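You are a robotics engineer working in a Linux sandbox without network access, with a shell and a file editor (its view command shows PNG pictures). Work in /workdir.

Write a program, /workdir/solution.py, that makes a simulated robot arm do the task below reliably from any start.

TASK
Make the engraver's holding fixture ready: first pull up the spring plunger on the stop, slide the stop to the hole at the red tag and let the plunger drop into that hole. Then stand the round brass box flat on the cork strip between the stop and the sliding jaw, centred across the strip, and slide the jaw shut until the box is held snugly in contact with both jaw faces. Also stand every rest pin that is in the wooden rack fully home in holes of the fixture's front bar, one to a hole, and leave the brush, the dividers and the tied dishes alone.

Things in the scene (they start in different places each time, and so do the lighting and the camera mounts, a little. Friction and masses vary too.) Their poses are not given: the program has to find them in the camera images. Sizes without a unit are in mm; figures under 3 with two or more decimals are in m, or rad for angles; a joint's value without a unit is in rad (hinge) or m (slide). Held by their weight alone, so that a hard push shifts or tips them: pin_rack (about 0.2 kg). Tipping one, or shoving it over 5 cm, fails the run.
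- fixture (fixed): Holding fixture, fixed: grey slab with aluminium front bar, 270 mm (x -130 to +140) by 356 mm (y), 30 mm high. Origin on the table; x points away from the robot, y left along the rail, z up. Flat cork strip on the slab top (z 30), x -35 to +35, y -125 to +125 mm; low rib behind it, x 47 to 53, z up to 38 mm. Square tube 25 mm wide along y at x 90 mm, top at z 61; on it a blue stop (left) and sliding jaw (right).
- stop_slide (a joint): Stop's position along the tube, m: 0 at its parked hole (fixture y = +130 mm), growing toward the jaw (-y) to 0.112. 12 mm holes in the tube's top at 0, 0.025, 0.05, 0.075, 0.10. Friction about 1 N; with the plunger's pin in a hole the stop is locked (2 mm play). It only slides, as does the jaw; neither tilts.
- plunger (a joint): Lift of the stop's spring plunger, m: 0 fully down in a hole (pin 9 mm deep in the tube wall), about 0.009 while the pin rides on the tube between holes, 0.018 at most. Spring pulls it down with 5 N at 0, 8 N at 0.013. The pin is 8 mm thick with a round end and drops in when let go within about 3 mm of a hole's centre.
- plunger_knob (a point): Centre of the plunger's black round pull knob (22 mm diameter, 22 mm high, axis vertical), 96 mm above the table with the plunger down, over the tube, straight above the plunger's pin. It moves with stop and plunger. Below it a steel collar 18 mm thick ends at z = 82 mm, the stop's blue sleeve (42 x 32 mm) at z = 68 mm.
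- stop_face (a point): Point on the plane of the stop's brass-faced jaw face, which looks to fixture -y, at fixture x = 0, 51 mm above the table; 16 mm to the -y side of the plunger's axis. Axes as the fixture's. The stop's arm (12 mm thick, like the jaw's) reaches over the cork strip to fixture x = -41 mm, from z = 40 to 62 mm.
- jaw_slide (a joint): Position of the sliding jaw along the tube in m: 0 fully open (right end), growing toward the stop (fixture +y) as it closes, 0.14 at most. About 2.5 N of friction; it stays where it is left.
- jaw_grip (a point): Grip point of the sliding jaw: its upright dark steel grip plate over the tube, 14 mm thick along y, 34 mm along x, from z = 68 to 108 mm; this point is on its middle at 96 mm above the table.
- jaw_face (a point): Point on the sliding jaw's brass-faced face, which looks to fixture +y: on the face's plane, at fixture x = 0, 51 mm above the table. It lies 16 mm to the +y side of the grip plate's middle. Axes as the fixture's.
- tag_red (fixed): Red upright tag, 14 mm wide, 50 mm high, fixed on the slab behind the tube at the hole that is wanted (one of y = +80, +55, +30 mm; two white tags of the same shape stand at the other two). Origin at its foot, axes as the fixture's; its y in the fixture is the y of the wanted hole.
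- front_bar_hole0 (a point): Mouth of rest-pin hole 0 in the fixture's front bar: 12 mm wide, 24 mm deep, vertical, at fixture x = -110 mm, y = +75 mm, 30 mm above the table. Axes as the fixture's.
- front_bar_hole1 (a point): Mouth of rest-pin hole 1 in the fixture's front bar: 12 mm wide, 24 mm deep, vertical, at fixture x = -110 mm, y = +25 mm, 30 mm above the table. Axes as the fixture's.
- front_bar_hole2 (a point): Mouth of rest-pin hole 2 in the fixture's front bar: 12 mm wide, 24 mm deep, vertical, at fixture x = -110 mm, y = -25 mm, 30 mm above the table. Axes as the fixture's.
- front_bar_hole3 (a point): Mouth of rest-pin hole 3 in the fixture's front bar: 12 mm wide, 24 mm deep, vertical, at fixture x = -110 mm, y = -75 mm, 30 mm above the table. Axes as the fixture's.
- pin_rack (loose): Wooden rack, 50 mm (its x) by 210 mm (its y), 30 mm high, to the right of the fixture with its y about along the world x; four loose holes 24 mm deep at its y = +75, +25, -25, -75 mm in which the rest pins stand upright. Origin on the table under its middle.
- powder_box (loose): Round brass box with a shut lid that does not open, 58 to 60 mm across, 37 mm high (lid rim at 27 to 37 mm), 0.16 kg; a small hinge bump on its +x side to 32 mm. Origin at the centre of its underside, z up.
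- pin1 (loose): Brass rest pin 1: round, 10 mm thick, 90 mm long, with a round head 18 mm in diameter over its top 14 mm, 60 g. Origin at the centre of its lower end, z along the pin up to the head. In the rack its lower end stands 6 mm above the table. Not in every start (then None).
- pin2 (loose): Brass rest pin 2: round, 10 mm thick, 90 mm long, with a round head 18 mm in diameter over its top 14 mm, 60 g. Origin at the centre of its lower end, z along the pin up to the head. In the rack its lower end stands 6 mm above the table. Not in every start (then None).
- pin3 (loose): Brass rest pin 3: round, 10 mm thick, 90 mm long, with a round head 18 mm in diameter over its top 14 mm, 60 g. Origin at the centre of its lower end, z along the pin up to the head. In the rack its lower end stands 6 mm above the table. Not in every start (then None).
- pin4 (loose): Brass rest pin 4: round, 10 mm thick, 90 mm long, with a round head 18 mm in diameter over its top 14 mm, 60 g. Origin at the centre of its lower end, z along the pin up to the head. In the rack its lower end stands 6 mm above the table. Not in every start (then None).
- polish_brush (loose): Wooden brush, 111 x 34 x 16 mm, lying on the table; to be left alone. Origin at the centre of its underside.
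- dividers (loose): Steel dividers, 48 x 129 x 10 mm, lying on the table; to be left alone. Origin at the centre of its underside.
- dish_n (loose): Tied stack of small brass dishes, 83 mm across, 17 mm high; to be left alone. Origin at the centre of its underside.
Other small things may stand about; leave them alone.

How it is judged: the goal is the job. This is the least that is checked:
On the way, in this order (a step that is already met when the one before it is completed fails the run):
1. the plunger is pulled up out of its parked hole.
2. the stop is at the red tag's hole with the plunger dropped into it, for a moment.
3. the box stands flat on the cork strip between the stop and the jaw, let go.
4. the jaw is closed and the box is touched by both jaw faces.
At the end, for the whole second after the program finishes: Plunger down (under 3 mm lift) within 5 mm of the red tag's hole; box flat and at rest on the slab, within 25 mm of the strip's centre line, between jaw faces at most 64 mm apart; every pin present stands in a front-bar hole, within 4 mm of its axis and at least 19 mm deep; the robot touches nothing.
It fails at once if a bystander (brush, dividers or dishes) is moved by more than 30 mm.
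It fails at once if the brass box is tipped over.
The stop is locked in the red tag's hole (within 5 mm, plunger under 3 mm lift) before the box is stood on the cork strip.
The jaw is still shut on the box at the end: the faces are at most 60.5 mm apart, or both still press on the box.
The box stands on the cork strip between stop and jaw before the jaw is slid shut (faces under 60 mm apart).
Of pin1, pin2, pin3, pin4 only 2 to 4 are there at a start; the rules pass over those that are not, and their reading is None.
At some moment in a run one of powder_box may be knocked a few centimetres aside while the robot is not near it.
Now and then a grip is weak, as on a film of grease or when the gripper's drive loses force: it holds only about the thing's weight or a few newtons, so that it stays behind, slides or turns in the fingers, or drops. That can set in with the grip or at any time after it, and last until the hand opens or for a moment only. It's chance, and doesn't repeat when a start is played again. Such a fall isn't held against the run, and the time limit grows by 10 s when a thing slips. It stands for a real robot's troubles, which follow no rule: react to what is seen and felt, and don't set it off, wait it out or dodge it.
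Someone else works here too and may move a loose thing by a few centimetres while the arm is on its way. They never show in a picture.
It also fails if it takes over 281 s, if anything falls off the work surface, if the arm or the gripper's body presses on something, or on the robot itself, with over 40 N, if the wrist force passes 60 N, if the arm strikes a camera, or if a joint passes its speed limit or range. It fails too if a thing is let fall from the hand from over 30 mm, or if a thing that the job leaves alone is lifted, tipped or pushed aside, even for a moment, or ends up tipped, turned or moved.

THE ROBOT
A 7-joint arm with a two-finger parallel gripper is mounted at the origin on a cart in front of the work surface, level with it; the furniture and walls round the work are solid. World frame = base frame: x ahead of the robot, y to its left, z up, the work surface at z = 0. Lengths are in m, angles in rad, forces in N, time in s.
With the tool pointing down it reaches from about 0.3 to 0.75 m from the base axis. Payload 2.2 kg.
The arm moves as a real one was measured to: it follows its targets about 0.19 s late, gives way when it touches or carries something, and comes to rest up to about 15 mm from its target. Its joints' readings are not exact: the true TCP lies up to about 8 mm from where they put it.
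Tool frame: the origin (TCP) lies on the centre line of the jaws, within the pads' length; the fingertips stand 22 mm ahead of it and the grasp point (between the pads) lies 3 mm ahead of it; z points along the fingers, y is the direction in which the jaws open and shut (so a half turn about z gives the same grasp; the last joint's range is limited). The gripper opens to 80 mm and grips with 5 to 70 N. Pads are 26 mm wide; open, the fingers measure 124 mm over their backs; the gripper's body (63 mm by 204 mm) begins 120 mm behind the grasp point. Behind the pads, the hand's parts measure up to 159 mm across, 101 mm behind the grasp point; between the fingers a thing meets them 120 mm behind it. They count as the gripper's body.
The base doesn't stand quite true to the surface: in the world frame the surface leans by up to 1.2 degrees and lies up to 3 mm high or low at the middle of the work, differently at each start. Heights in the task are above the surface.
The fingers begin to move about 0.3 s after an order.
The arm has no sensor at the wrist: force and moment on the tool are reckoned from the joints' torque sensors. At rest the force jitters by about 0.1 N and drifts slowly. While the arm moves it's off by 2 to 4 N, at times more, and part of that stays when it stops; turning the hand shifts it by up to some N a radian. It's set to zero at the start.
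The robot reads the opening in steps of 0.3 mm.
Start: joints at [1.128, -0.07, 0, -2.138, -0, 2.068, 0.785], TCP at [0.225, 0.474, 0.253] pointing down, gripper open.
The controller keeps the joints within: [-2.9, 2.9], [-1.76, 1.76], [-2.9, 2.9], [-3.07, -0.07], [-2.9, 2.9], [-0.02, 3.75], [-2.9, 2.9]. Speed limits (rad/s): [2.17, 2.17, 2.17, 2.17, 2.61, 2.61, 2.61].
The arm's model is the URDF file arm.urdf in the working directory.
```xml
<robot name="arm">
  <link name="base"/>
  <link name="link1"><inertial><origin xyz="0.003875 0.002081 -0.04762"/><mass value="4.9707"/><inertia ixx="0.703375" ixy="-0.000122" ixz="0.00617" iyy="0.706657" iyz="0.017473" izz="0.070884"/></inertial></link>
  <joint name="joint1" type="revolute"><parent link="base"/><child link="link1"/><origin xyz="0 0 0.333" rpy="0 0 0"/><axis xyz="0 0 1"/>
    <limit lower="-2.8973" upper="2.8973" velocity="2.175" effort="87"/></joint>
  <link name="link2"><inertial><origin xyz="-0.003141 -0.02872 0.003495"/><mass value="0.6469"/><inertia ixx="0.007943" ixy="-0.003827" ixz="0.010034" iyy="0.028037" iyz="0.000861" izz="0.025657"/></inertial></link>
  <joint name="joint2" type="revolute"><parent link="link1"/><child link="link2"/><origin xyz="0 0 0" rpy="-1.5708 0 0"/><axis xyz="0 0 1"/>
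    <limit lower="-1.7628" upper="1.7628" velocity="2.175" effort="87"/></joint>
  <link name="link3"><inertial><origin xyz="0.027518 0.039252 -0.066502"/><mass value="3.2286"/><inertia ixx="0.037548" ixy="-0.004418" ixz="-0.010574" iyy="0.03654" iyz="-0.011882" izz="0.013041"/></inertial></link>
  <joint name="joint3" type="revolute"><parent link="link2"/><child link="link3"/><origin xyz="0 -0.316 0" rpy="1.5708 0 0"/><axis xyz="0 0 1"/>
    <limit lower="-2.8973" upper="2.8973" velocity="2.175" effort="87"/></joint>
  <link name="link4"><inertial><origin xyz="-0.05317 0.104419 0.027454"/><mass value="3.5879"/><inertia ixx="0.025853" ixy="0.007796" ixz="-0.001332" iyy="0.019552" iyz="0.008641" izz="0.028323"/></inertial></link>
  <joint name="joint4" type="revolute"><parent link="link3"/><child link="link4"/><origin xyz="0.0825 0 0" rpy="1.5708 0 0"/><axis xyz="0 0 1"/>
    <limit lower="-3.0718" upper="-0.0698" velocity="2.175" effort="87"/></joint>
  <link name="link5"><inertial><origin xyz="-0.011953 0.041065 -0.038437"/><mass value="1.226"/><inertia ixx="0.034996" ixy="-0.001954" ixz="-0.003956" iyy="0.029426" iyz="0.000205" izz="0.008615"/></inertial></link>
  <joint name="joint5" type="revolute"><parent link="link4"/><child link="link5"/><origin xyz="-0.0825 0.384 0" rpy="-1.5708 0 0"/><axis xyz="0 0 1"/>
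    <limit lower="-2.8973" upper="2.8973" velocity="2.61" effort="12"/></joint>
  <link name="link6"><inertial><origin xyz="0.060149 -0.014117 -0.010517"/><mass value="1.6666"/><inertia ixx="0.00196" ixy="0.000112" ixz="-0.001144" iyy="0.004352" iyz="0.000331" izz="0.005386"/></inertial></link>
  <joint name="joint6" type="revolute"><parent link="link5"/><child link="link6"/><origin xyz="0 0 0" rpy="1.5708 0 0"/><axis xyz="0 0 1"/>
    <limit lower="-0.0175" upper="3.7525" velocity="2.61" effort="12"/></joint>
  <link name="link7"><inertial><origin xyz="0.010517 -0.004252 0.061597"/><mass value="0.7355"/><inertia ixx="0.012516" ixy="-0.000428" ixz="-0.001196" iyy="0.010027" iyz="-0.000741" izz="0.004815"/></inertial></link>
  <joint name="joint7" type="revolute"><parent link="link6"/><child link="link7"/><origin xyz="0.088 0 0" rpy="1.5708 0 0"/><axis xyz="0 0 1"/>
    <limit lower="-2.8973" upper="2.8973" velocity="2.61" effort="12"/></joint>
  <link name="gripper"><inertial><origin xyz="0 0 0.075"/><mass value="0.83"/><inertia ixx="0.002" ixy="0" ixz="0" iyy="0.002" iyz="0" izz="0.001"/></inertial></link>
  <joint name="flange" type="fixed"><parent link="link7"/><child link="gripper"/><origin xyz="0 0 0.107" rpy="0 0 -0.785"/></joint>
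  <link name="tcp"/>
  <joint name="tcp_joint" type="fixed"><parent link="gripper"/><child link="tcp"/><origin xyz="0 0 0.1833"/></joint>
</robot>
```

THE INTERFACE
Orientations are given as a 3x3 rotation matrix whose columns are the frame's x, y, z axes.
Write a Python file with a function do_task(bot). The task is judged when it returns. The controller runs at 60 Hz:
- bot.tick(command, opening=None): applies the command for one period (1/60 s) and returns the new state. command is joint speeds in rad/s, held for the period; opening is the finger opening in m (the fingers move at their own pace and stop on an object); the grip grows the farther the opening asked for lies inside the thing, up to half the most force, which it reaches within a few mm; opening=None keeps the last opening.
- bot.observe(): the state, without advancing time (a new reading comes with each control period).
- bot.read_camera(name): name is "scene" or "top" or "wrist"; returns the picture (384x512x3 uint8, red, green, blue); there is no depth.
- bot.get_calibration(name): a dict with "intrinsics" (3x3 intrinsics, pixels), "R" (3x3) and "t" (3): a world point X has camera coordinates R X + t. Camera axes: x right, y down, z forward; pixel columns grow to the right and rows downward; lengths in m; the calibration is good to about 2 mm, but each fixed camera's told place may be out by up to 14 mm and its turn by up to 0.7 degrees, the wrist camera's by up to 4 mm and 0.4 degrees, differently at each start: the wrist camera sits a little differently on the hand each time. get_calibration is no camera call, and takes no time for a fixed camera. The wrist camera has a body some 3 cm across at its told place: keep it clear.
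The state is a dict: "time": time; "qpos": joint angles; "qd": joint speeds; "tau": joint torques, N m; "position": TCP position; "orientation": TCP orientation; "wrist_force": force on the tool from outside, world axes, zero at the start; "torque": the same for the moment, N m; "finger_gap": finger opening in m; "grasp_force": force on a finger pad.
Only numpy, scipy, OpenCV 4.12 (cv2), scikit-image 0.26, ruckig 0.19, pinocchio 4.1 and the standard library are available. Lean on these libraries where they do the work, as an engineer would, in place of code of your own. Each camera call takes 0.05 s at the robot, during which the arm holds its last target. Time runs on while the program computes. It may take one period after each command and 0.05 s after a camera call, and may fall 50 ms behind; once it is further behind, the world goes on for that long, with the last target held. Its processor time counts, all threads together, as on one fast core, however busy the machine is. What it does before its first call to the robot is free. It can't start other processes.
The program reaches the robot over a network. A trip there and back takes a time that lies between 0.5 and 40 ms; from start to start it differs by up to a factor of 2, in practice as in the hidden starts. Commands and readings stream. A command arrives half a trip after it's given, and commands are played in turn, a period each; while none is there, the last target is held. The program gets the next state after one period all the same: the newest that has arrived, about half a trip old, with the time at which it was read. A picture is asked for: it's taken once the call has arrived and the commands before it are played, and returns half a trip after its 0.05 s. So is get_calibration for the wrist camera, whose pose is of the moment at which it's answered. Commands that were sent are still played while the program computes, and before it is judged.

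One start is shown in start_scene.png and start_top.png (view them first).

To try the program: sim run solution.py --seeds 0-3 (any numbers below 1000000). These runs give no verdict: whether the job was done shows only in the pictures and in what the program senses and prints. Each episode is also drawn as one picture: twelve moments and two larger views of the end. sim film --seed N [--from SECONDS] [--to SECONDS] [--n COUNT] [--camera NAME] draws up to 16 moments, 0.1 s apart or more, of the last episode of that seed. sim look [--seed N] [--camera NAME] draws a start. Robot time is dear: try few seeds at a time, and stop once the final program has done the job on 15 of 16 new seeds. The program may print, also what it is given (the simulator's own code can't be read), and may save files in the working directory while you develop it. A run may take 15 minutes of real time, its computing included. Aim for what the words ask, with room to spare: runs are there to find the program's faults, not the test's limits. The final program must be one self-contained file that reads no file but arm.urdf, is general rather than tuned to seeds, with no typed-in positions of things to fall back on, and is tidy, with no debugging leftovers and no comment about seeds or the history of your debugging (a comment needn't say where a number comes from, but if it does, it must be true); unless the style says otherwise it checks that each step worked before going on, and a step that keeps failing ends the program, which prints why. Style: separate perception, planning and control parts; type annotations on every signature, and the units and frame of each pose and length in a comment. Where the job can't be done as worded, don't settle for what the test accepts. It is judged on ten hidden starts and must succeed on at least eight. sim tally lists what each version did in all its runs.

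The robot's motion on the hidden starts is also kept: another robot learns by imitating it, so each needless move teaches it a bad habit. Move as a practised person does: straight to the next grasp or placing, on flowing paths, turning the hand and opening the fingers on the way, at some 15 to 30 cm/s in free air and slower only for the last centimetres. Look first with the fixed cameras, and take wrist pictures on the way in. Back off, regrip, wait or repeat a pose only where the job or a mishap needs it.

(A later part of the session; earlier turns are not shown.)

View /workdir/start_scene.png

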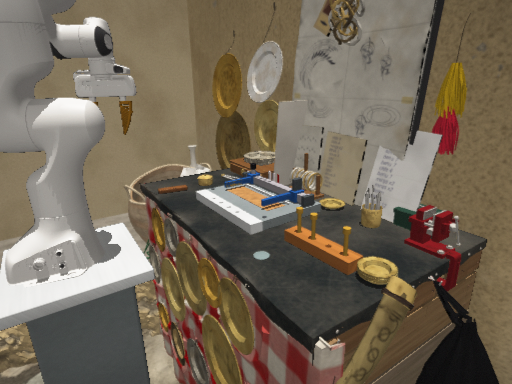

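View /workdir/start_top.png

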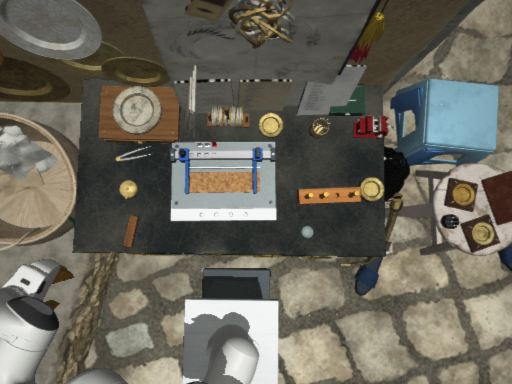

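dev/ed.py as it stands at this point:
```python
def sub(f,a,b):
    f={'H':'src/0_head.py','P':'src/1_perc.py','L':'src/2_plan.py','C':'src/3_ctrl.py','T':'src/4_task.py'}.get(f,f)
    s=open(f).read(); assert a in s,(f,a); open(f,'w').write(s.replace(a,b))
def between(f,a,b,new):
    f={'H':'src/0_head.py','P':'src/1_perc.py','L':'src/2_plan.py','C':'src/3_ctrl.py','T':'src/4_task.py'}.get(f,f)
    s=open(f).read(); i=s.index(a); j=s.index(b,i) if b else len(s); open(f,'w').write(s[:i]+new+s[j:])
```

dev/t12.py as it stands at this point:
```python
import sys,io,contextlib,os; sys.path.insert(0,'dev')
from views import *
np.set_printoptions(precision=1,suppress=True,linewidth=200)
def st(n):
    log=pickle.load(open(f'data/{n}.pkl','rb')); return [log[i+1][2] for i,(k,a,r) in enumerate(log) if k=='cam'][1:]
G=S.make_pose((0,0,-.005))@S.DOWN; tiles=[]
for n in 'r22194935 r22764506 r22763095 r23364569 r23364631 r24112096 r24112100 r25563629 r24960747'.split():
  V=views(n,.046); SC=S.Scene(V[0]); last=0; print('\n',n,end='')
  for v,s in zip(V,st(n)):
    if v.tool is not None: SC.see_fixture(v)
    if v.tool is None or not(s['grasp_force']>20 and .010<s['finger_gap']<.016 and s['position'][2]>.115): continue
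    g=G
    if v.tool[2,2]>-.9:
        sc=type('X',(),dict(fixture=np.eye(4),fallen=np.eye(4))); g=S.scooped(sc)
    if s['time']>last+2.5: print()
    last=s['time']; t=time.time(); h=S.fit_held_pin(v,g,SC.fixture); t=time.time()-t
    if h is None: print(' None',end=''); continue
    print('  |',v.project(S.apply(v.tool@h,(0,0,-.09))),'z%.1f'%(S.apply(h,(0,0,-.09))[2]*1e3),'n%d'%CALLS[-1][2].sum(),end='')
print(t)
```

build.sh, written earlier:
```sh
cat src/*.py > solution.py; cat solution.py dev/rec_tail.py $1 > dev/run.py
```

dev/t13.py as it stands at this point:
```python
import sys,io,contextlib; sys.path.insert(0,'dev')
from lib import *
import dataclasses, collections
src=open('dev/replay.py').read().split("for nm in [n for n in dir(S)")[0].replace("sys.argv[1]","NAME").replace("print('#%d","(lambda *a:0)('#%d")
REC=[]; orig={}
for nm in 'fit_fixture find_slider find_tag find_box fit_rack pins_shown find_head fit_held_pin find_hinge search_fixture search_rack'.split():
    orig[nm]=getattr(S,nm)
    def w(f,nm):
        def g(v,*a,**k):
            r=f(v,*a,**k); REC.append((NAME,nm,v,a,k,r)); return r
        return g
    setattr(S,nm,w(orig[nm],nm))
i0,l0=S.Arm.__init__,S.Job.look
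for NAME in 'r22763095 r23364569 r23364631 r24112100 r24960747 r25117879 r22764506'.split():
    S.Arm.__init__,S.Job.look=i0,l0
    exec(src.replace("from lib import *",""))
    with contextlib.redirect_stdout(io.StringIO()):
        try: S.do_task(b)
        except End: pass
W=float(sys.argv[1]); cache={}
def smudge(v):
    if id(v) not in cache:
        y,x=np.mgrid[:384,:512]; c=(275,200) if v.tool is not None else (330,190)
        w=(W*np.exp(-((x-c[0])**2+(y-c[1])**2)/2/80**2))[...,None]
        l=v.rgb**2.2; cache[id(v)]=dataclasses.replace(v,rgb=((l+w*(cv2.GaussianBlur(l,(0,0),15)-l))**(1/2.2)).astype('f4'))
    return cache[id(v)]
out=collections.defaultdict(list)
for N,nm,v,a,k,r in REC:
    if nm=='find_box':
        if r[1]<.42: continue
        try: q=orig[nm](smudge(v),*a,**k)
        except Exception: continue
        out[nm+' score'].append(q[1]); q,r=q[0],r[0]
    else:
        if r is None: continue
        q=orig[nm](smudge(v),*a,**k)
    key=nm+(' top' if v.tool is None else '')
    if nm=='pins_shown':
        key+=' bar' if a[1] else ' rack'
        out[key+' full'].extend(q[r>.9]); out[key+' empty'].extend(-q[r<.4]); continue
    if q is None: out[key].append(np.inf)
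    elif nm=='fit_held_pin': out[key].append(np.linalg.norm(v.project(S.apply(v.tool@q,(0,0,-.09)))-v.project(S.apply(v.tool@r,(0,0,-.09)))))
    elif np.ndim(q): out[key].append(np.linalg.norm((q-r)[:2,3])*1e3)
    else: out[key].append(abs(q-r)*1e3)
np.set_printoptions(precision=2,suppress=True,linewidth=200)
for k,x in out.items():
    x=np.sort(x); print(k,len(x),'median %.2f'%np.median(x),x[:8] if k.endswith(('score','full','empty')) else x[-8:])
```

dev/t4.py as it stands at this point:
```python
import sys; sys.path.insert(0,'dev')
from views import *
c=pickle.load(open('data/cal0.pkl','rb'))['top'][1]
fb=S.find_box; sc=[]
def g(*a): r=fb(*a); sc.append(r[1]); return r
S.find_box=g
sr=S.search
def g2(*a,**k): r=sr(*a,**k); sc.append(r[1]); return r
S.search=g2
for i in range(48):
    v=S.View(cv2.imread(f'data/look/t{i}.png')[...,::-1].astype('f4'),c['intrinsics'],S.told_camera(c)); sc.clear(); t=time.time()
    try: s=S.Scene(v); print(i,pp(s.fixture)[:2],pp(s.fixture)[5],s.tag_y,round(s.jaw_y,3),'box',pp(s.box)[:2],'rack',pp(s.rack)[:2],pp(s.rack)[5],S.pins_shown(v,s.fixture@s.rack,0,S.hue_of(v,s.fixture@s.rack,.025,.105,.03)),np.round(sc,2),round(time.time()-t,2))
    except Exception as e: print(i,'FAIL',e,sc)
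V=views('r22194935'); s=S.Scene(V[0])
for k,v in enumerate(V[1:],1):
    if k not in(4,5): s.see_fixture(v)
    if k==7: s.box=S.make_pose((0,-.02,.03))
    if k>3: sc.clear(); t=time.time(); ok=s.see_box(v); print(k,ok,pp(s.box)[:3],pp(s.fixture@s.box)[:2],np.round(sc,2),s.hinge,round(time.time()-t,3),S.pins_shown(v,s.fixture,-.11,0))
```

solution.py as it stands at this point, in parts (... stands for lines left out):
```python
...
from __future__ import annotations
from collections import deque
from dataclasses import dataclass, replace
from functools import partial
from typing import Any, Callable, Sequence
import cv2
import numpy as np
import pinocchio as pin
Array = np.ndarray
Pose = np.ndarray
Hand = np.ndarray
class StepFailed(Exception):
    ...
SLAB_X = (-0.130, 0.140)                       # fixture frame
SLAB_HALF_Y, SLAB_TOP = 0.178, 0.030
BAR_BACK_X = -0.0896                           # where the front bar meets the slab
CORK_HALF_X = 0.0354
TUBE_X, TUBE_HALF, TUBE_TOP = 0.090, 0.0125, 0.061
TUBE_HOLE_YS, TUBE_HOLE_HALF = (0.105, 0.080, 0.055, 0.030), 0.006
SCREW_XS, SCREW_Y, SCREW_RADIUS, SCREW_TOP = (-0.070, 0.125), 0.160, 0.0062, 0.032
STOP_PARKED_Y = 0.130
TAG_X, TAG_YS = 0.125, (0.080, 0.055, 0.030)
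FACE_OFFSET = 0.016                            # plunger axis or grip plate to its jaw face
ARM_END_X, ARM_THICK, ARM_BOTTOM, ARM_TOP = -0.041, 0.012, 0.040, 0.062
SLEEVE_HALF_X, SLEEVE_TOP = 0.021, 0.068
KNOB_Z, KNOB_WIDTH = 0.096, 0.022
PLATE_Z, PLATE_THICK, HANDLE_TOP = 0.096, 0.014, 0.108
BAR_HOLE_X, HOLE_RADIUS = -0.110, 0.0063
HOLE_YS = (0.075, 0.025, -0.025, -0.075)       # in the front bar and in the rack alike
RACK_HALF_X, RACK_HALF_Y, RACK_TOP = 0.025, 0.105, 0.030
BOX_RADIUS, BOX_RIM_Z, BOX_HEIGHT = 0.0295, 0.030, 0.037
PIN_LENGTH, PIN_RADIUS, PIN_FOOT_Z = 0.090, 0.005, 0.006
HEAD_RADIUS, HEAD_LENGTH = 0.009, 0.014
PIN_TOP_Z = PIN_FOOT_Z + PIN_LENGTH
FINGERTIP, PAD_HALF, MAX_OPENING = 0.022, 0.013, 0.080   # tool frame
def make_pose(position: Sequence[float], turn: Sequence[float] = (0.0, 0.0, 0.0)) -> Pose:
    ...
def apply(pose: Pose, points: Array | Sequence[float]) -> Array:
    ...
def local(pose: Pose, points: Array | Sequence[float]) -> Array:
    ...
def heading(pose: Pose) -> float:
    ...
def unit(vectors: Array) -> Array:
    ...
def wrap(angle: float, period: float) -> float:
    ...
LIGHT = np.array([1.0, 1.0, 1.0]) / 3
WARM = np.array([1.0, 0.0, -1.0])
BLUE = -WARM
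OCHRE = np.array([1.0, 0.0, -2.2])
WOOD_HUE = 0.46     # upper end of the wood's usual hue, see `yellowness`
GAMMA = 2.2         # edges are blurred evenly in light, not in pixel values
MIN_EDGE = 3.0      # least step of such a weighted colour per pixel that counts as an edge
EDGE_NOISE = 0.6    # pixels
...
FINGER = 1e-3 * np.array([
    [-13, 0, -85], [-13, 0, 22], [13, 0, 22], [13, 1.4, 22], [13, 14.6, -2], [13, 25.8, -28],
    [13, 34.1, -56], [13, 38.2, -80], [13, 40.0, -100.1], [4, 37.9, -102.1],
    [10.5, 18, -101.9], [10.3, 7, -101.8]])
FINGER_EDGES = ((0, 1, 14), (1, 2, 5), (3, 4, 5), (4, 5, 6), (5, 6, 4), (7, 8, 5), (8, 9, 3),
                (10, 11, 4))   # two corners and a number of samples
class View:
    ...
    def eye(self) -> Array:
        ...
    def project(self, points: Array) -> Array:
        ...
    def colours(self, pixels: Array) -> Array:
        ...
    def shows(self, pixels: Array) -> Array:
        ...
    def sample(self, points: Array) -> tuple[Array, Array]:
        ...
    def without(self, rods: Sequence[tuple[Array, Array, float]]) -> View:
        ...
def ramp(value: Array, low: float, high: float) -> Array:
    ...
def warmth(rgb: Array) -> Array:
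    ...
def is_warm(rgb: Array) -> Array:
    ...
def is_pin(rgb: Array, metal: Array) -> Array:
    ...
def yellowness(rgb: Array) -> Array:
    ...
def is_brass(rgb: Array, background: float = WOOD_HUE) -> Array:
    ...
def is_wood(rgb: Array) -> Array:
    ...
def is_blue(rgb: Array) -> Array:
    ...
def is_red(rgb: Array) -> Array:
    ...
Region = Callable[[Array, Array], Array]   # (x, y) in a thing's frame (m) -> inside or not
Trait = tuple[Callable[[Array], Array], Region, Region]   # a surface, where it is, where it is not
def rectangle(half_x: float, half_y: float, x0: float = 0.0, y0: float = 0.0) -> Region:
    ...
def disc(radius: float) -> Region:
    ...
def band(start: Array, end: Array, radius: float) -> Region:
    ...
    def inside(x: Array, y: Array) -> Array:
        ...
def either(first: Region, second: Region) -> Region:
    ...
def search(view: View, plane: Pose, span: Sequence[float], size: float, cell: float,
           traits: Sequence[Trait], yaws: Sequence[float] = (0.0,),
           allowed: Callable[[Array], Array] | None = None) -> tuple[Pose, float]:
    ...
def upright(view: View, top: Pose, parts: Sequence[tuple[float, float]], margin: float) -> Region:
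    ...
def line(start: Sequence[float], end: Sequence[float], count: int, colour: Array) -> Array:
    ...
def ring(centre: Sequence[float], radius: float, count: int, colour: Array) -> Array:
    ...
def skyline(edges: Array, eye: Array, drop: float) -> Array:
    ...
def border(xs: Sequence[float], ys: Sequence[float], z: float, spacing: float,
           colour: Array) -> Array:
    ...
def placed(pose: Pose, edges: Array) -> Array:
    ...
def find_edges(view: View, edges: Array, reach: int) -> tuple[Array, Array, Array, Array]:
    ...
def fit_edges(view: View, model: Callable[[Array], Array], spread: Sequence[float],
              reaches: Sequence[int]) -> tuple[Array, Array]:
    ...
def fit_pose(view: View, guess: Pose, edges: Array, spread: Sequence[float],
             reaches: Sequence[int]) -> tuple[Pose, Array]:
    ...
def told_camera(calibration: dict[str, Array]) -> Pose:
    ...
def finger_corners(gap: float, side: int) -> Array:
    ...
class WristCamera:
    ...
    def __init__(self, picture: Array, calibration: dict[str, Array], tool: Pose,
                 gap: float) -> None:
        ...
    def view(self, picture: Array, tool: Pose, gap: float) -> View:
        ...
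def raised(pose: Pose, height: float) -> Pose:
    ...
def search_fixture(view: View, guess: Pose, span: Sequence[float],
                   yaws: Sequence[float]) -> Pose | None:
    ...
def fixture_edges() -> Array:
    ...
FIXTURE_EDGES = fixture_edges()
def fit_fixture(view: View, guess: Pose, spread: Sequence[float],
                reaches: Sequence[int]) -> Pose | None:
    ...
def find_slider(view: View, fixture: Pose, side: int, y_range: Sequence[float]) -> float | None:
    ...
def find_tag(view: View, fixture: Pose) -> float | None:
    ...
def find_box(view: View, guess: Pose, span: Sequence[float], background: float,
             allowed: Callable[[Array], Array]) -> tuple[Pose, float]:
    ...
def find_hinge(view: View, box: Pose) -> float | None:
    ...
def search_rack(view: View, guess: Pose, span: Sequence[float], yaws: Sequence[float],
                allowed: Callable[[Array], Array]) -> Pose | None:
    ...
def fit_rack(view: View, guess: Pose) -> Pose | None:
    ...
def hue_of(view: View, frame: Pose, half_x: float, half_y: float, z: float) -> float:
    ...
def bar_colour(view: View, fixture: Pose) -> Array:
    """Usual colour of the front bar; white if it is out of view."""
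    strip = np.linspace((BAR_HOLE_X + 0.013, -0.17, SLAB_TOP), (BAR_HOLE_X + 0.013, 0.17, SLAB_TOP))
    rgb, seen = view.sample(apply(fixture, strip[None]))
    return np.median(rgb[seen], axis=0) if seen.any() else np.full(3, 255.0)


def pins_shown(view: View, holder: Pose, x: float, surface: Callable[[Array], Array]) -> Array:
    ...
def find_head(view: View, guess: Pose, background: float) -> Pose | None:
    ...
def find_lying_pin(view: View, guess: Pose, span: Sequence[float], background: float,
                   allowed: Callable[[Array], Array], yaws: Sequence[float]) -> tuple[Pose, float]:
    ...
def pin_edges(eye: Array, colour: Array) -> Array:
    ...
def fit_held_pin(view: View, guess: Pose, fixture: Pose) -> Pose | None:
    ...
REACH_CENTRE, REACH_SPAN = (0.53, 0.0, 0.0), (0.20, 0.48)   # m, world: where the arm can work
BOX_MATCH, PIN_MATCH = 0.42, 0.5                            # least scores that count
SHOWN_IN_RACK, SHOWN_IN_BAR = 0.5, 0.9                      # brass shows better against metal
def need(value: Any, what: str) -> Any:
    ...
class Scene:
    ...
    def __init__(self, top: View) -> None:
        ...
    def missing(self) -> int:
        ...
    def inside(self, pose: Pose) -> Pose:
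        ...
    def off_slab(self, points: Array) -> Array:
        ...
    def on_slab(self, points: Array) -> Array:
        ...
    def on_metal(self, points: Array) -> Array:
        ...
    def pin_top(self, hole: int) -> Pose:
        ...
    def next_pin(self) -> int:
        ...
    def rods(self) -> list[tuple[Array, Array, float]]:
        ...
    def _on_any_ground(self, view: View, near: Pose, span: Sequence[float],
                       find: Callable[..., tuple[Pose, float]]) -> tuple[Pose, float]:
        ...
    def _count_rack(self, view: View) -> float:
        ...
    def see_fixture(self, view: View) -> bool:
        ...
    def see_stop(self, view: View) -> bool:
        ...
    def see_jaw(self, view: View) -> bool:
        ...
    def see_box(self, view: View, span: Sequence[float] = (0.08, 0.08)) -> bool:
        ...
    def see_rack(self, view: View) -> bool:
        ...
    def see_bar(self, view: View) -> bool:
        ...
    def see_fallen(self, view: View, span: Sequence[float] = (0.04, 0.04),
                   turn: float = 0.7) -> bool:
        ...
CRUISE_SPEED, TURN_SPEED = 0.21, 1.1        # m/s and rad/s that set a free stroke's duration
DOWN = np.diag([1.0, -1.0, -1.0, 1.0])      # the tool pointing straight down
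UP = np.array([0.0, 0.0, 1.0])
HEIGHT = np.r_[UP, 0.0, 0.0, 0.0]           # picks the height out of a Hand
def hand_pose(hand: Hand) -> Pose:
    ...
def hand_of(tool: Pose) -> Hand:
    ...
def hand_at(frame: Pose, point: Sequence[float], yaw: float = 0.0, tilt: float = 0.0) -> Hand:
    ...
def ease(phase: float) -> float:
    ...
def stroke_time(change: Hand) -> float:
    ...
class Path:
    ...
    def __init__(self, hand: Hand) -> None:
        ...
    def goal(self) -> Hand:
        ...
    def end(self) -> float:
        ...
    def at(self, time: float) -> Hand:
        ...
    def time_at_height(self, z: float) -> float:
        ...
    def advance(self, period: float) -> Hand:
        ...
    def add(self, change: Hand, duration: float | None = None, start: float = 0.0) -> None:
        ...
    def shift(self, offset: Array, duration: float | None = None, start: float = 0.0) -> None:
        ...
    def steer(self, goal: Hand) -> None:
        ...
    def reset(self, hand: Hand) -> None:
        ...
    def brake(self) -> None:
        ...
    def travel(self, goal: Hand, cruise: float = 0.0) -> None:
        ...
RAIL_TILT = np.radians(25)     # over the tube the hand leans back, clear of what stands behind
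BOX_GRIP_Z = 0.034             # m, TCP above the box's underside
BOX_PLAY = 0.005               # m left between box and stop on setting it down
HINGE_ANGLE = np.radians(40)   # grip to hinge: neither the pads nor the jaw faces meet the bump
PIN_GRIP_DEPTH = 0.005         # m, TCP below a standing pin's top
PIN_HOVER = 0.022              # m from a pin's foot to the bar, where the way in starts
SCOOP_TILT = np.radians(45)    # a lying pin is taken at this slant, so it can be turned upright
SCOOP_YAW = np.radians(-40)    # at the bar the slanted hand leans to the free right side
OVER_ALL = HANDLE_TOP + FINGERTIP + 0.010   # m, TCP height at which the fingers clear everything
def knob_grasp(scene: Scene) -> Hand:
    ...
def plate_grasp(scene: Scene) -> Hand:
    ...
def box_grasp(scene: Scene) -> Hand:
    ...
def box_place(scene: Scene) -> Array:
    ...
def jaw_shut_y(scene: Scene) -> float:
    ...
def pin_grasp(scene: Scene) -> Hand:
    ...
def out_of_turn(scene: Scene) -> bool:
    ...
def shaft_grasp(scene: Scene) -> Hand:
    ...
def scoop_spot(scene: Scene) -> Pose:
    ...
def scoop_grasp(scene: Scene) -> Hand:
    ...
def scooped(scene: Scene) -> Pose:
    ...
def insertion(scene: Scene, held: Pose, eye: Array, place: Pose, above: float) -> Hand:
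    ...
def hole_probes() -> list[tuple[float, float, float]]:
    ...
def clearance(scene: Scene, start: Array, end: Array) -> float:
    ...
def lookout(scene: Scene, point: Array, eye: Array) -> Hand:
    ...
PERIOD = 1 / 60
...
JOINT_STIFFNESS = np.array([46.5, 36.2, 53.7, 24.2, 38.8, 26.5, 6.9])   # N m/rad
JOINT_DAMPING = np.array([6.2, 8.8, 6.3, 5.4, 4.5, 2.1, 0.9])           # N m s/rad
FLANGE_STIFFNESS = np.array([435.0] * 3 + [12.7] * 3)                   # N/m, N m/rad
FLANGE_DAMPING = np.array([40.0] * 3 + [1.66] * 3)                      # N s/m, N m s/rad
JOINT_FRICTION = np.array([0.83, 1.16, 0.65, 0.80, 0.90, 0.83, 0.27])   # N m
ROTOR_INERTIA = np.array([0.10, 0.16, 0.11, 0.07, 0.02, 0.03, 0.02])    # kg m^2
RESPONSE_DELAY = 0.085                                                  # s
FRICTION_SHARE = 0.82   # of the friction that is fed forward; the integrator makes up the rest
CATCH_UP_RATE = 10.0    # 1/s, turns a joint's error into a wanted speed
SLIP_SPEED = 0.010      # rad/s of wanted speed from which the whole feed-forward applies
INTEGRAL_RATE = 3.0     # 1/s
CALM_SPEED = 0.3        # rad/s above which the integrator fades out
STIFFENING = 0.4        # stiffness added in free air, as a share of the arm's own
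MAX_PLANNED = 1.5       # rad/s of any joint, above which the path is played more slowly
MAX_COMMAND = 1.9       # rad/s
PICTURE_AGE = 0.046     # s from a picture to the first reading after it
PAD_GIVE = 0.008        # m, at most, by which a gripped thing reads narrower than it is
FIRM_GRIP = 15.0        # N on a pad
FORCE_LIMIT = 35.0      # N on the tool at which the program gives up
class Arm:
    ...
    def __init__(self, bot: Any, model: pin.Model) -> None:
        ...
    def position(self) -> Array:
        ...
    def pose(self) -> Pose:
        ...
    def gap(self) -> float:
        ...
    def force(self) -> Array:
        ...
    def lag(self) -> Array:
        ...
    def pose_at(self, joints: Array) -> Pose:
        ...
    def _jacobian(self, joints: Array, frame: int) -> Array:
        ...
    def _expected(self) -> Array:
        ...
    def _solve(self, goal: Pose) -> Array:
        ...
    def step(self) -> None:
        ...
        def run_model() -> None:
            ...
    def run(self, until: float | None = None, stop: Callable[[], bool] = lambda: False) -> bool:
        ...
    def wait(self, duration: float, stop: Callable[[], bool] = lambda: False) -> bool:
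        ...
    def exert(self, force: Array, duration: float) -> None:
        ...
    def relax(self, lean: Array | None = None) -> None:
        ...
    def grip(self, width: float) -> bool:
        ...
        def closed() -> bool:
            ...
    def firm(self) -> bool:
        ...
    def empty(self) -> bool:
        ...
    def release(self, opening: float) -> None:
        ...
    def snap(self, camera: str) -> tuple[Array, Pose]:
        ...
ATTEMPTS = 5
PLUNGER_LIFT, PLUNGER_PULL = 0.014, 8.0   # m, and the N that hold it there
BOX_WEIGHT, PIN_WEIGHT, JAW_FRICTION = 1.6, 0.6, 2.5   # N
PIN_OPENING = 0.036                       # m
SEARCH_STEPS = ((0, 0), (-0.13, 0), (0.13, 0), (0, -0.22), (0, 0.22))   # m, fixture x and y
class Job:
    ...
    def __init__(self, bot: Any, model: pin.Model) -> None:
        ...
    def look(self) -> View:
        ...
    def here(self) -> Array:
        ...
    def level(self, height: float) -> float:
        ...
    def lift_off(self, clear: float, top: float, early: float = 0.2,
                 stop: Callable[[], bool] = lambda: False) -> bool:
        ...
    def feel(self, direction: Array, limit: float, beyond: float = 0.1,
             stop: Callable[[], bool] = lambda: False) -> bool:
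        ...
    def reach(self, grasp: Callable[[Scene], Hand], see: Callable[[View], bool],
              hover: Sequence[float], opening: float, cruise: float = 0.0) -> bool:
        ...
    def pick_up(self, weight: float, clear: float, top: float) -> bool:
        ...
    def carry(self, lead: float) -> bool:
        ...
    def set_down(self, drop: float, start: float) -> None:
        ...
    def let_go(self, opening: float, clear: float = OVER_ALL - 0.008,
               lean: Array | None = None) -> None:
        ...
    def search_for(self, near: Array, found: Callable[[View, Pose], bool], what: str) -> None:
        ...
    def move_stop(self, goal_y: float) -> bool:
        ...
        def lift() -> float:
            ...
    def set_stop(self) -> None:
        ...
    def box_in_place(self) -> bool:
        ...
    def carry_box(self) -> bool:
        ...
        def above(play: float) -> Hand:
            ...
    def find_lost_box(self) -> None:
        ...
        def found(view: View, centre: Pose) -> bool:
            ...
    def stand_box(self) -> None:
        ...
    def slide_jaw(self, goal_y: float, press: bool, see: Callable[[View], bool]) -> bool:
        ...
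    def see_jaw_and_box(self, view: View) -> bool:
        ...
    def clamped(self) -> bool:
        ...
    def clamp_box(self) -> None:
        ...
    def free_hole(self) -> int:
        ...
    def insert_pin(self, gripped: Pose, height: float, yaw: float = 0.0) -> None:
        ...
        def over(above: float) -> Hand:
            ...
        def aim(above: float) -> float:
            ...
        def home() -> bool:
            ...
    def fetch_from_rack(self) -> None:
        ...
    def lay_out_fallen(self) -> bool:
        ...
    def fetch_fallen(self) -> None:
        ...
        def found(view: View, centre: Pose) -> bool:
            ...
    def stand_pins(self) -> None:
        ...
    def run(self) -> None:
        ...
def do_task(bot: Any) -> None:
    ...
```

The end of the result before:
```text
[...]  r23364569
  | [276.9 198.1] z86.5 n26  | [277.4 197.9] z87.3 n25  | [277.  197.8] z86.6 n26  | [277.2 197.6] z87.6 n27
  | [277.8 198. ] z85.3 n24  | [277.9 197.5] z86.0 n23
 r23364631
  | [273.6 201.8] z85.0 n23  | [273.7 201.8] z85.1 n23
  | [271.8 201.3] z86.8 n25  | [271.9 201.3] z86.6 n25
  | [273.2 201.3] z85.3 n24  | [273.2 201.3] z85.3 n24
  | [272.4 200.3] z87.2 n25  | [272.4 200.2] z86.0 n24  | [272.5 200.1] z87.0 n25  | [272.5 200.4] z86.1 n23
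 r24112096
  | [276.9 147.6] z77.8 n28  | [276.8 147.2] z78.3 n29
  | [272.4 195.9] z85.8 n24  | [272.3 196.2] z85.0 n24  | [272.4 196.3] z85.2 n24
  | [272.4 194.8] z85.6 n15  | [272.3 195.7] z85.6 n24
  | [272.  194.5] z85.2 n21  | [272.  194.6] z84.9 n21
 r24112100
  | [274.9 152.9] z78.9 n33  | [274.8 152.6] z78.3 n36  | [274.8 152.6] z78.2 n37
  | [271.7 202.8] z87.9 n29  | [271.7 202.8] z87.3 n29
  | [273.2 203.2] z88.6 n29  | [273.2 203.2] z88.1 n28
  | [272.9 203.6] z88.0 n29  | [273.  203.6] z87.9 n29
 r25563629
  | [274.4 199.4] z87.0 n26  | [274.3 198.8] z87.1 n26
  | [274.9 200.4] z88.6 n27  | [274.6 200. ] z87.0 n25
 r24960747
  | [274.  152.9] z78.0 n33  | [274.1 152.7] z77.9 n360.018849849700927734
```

```bash
cd /workdir && PYTHONPATH=dev:$PYTHONPATH python - <<'E'
from ed import *
sub('P','"""Usual colour of the front bar; white if it is out of view."""','"""Colour of the front bar where the light on it is warm; white if it is out of view."""')
sub('P','''    return np.median(rgb[seen], axis=0) if seen.any() else np.full(3, 255.0)''','''    bare = rgb[seen & (warmth(rgb) < 0.08)]
    return bare[np.argsort(warmth(bare))[int(0.8 * len(bare))]] if len(bare) else np.full(3, 255.0)''')
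E
sh dev/build.sh; python dev/t12.py | cut -c1-150 | tail -22
cat >> dev/t13.py <<'E'
sr=S.search; last=[]
def g2(*a,**k): r=sr(*a,**k); last.append(r[1]); return r
S.search=g2
for nm0 in ('search_fixture','find_head','search_rack'):
    print(nm0)
    for N,nm,v,a,k,r in REC:
        if nm==nm0:
            orig[nm](v,*a,**k); orig[nm](smudge(v),*a,**k); print(np.array(last[-2:]),end=' ')
    print()
E
python dev/t13.py 0.35 | tail -9; sed -i 's/,S.pins_shown(v,s.fixture@s.rack,0,S.hue_of(v,s.fixture@s.rack,.025,.105,.03))/,s.in_rack*1/; /^V=views/,$d' dev/t4.py; python dev/t4.py | awk '{print $(NF-1)}' | sort | head -4;  python dev/t4.py | grep -c FAIL
```

```text
  | [276.9 198.1] z86.7 n27  | [277.4 197.9] z87.5 n25  | [277.  197.7] z86.7 n26  | [277.2 197.7] z87.5 n28
  | [277.8 198. ] z85.3 n24  | [277.9 197.5] z86.0 n23
 r23364631
  | [273.6 201.9] z85.0 n23  | [273.8 201.8] z85.6 n23
  | [271.8 201.4] z86.8 n25  | [271.9 201.3] z86.5 n25
  | [273.2 201.3] z86.4 n24  | [273.3 201.3] z85.2 n24
  | [272.4 200.3] z86.9 n24  | [272.5 200.2] z86.8 n25  | [272.6 200.2] z86.9 n25  | [272.5 200.4] z86.9 n25
 r24112096
  | [277.  147.5] z77.6 n27  | [276.8 147.2] z78.3 n29
  | [272.4 195.9] z85.8 n23  | [272.3 196.2] z85.0 n24  | [272.4 196.3] z85.2 n24
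  | [272.4 195.5] z86.1 n24  | [272.3 195.7] z85.5 n24
  | [272.1 195. ] z86.4 n25  | [272.1 195.2] z86.1 n25
 r24112100
  | [274.9 152.9] z78.9 n33  | [274.8 152.6] z78.3 n36  | [274.8 152.6] z78.3 n37
  | [271.7 202.7] z88.0 n29  | [271.7 202.8] z87.3 n29
  | [273.2 203.2] z88.6 n28  | [273.2 203.2] z88.1 n28
  | [272.9 203.6] z87.9 n29  | [273.  203.6] z87.9 n29
 r25563629
  | [274.4 199.4] z87.0 n26  | [274.3 198.8] z87.1 n26
  | [274.9 200.4] z88.6 n27  | [274.6 200. ] z86.9 n24
 r24960747
  | [274.  152.9] z78.0 n33  | [274.1 152.7] z77.9 n360.009416341781616211
pins_shown bar full 8 median 1.00 [1. 1. 1. 1. 1. 1. 1. 1.]
pins_shown bar empty 15 median 0.00 [-0. -0. -0. -0. -0. -0. -0. -0.]
fit_held_pin 31 median 0.05 [0.1  0.32 0.51 0.7  0.74 0.82 0.83  inf]
search_fixture
[0.83 0.8 ] [0.56 0.47] [0.84 0.83] [0.43 0.3 ] [0.84 0.83] [0.32 0.29] [0.8  0.76] [0.43 0.42] [0.81 0.77] [0.35 0.25] [0.89 0.81] [0.52 0.39] [0.83 0.76] [0.31 0.24] 
find_head
[0.51 0.49] [0.81 0.68] [0.28 0.27] [0.6  0.53] [0.64 0.55] [0.78 0.77] [0.81 0.78] [0.72 0.7 ] [0.78 0.77] [0.63 0.61] [0.79 0.79] [0.57 0.43] [0.8  0.54] [0.87 0.84] [0.79 0.6 ] [0.71 0.67] [0.73 0.51] [0.37 0.34] [0.71 0.55] [0.72 0.52] [0.58 0.54] [0. 0.] [0.57 0.53] [0.81 0.81] [0.82 0.59] [-0. -0.] [0.58 0.49] [0.8  0.72] [0.81 0.72] [0.8  0.73] [0.83 0.74] [0.8  0.71] [0.84 0.8 ] [0.78 0.65] [0.9  0.85] [0.76 0.55] 
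search_rack
[0.8  0.79] [0.44 0.44] [0.34 0.33] [0.83 0.77] [0.3 0.3] [0.84 0.83] [0.55 0.55] [0.74 0.74] [0.54 0.53] [0.33 0.33] [0.84 0.83] [0.43 0.43] [0.84 0.82] [0.53 0.53] [0.19 0.19] [0.34 0.34] [0.79 0.79] [0.48 0.47] 
0.76]
0.76]
0.76]
0.76]
1
```

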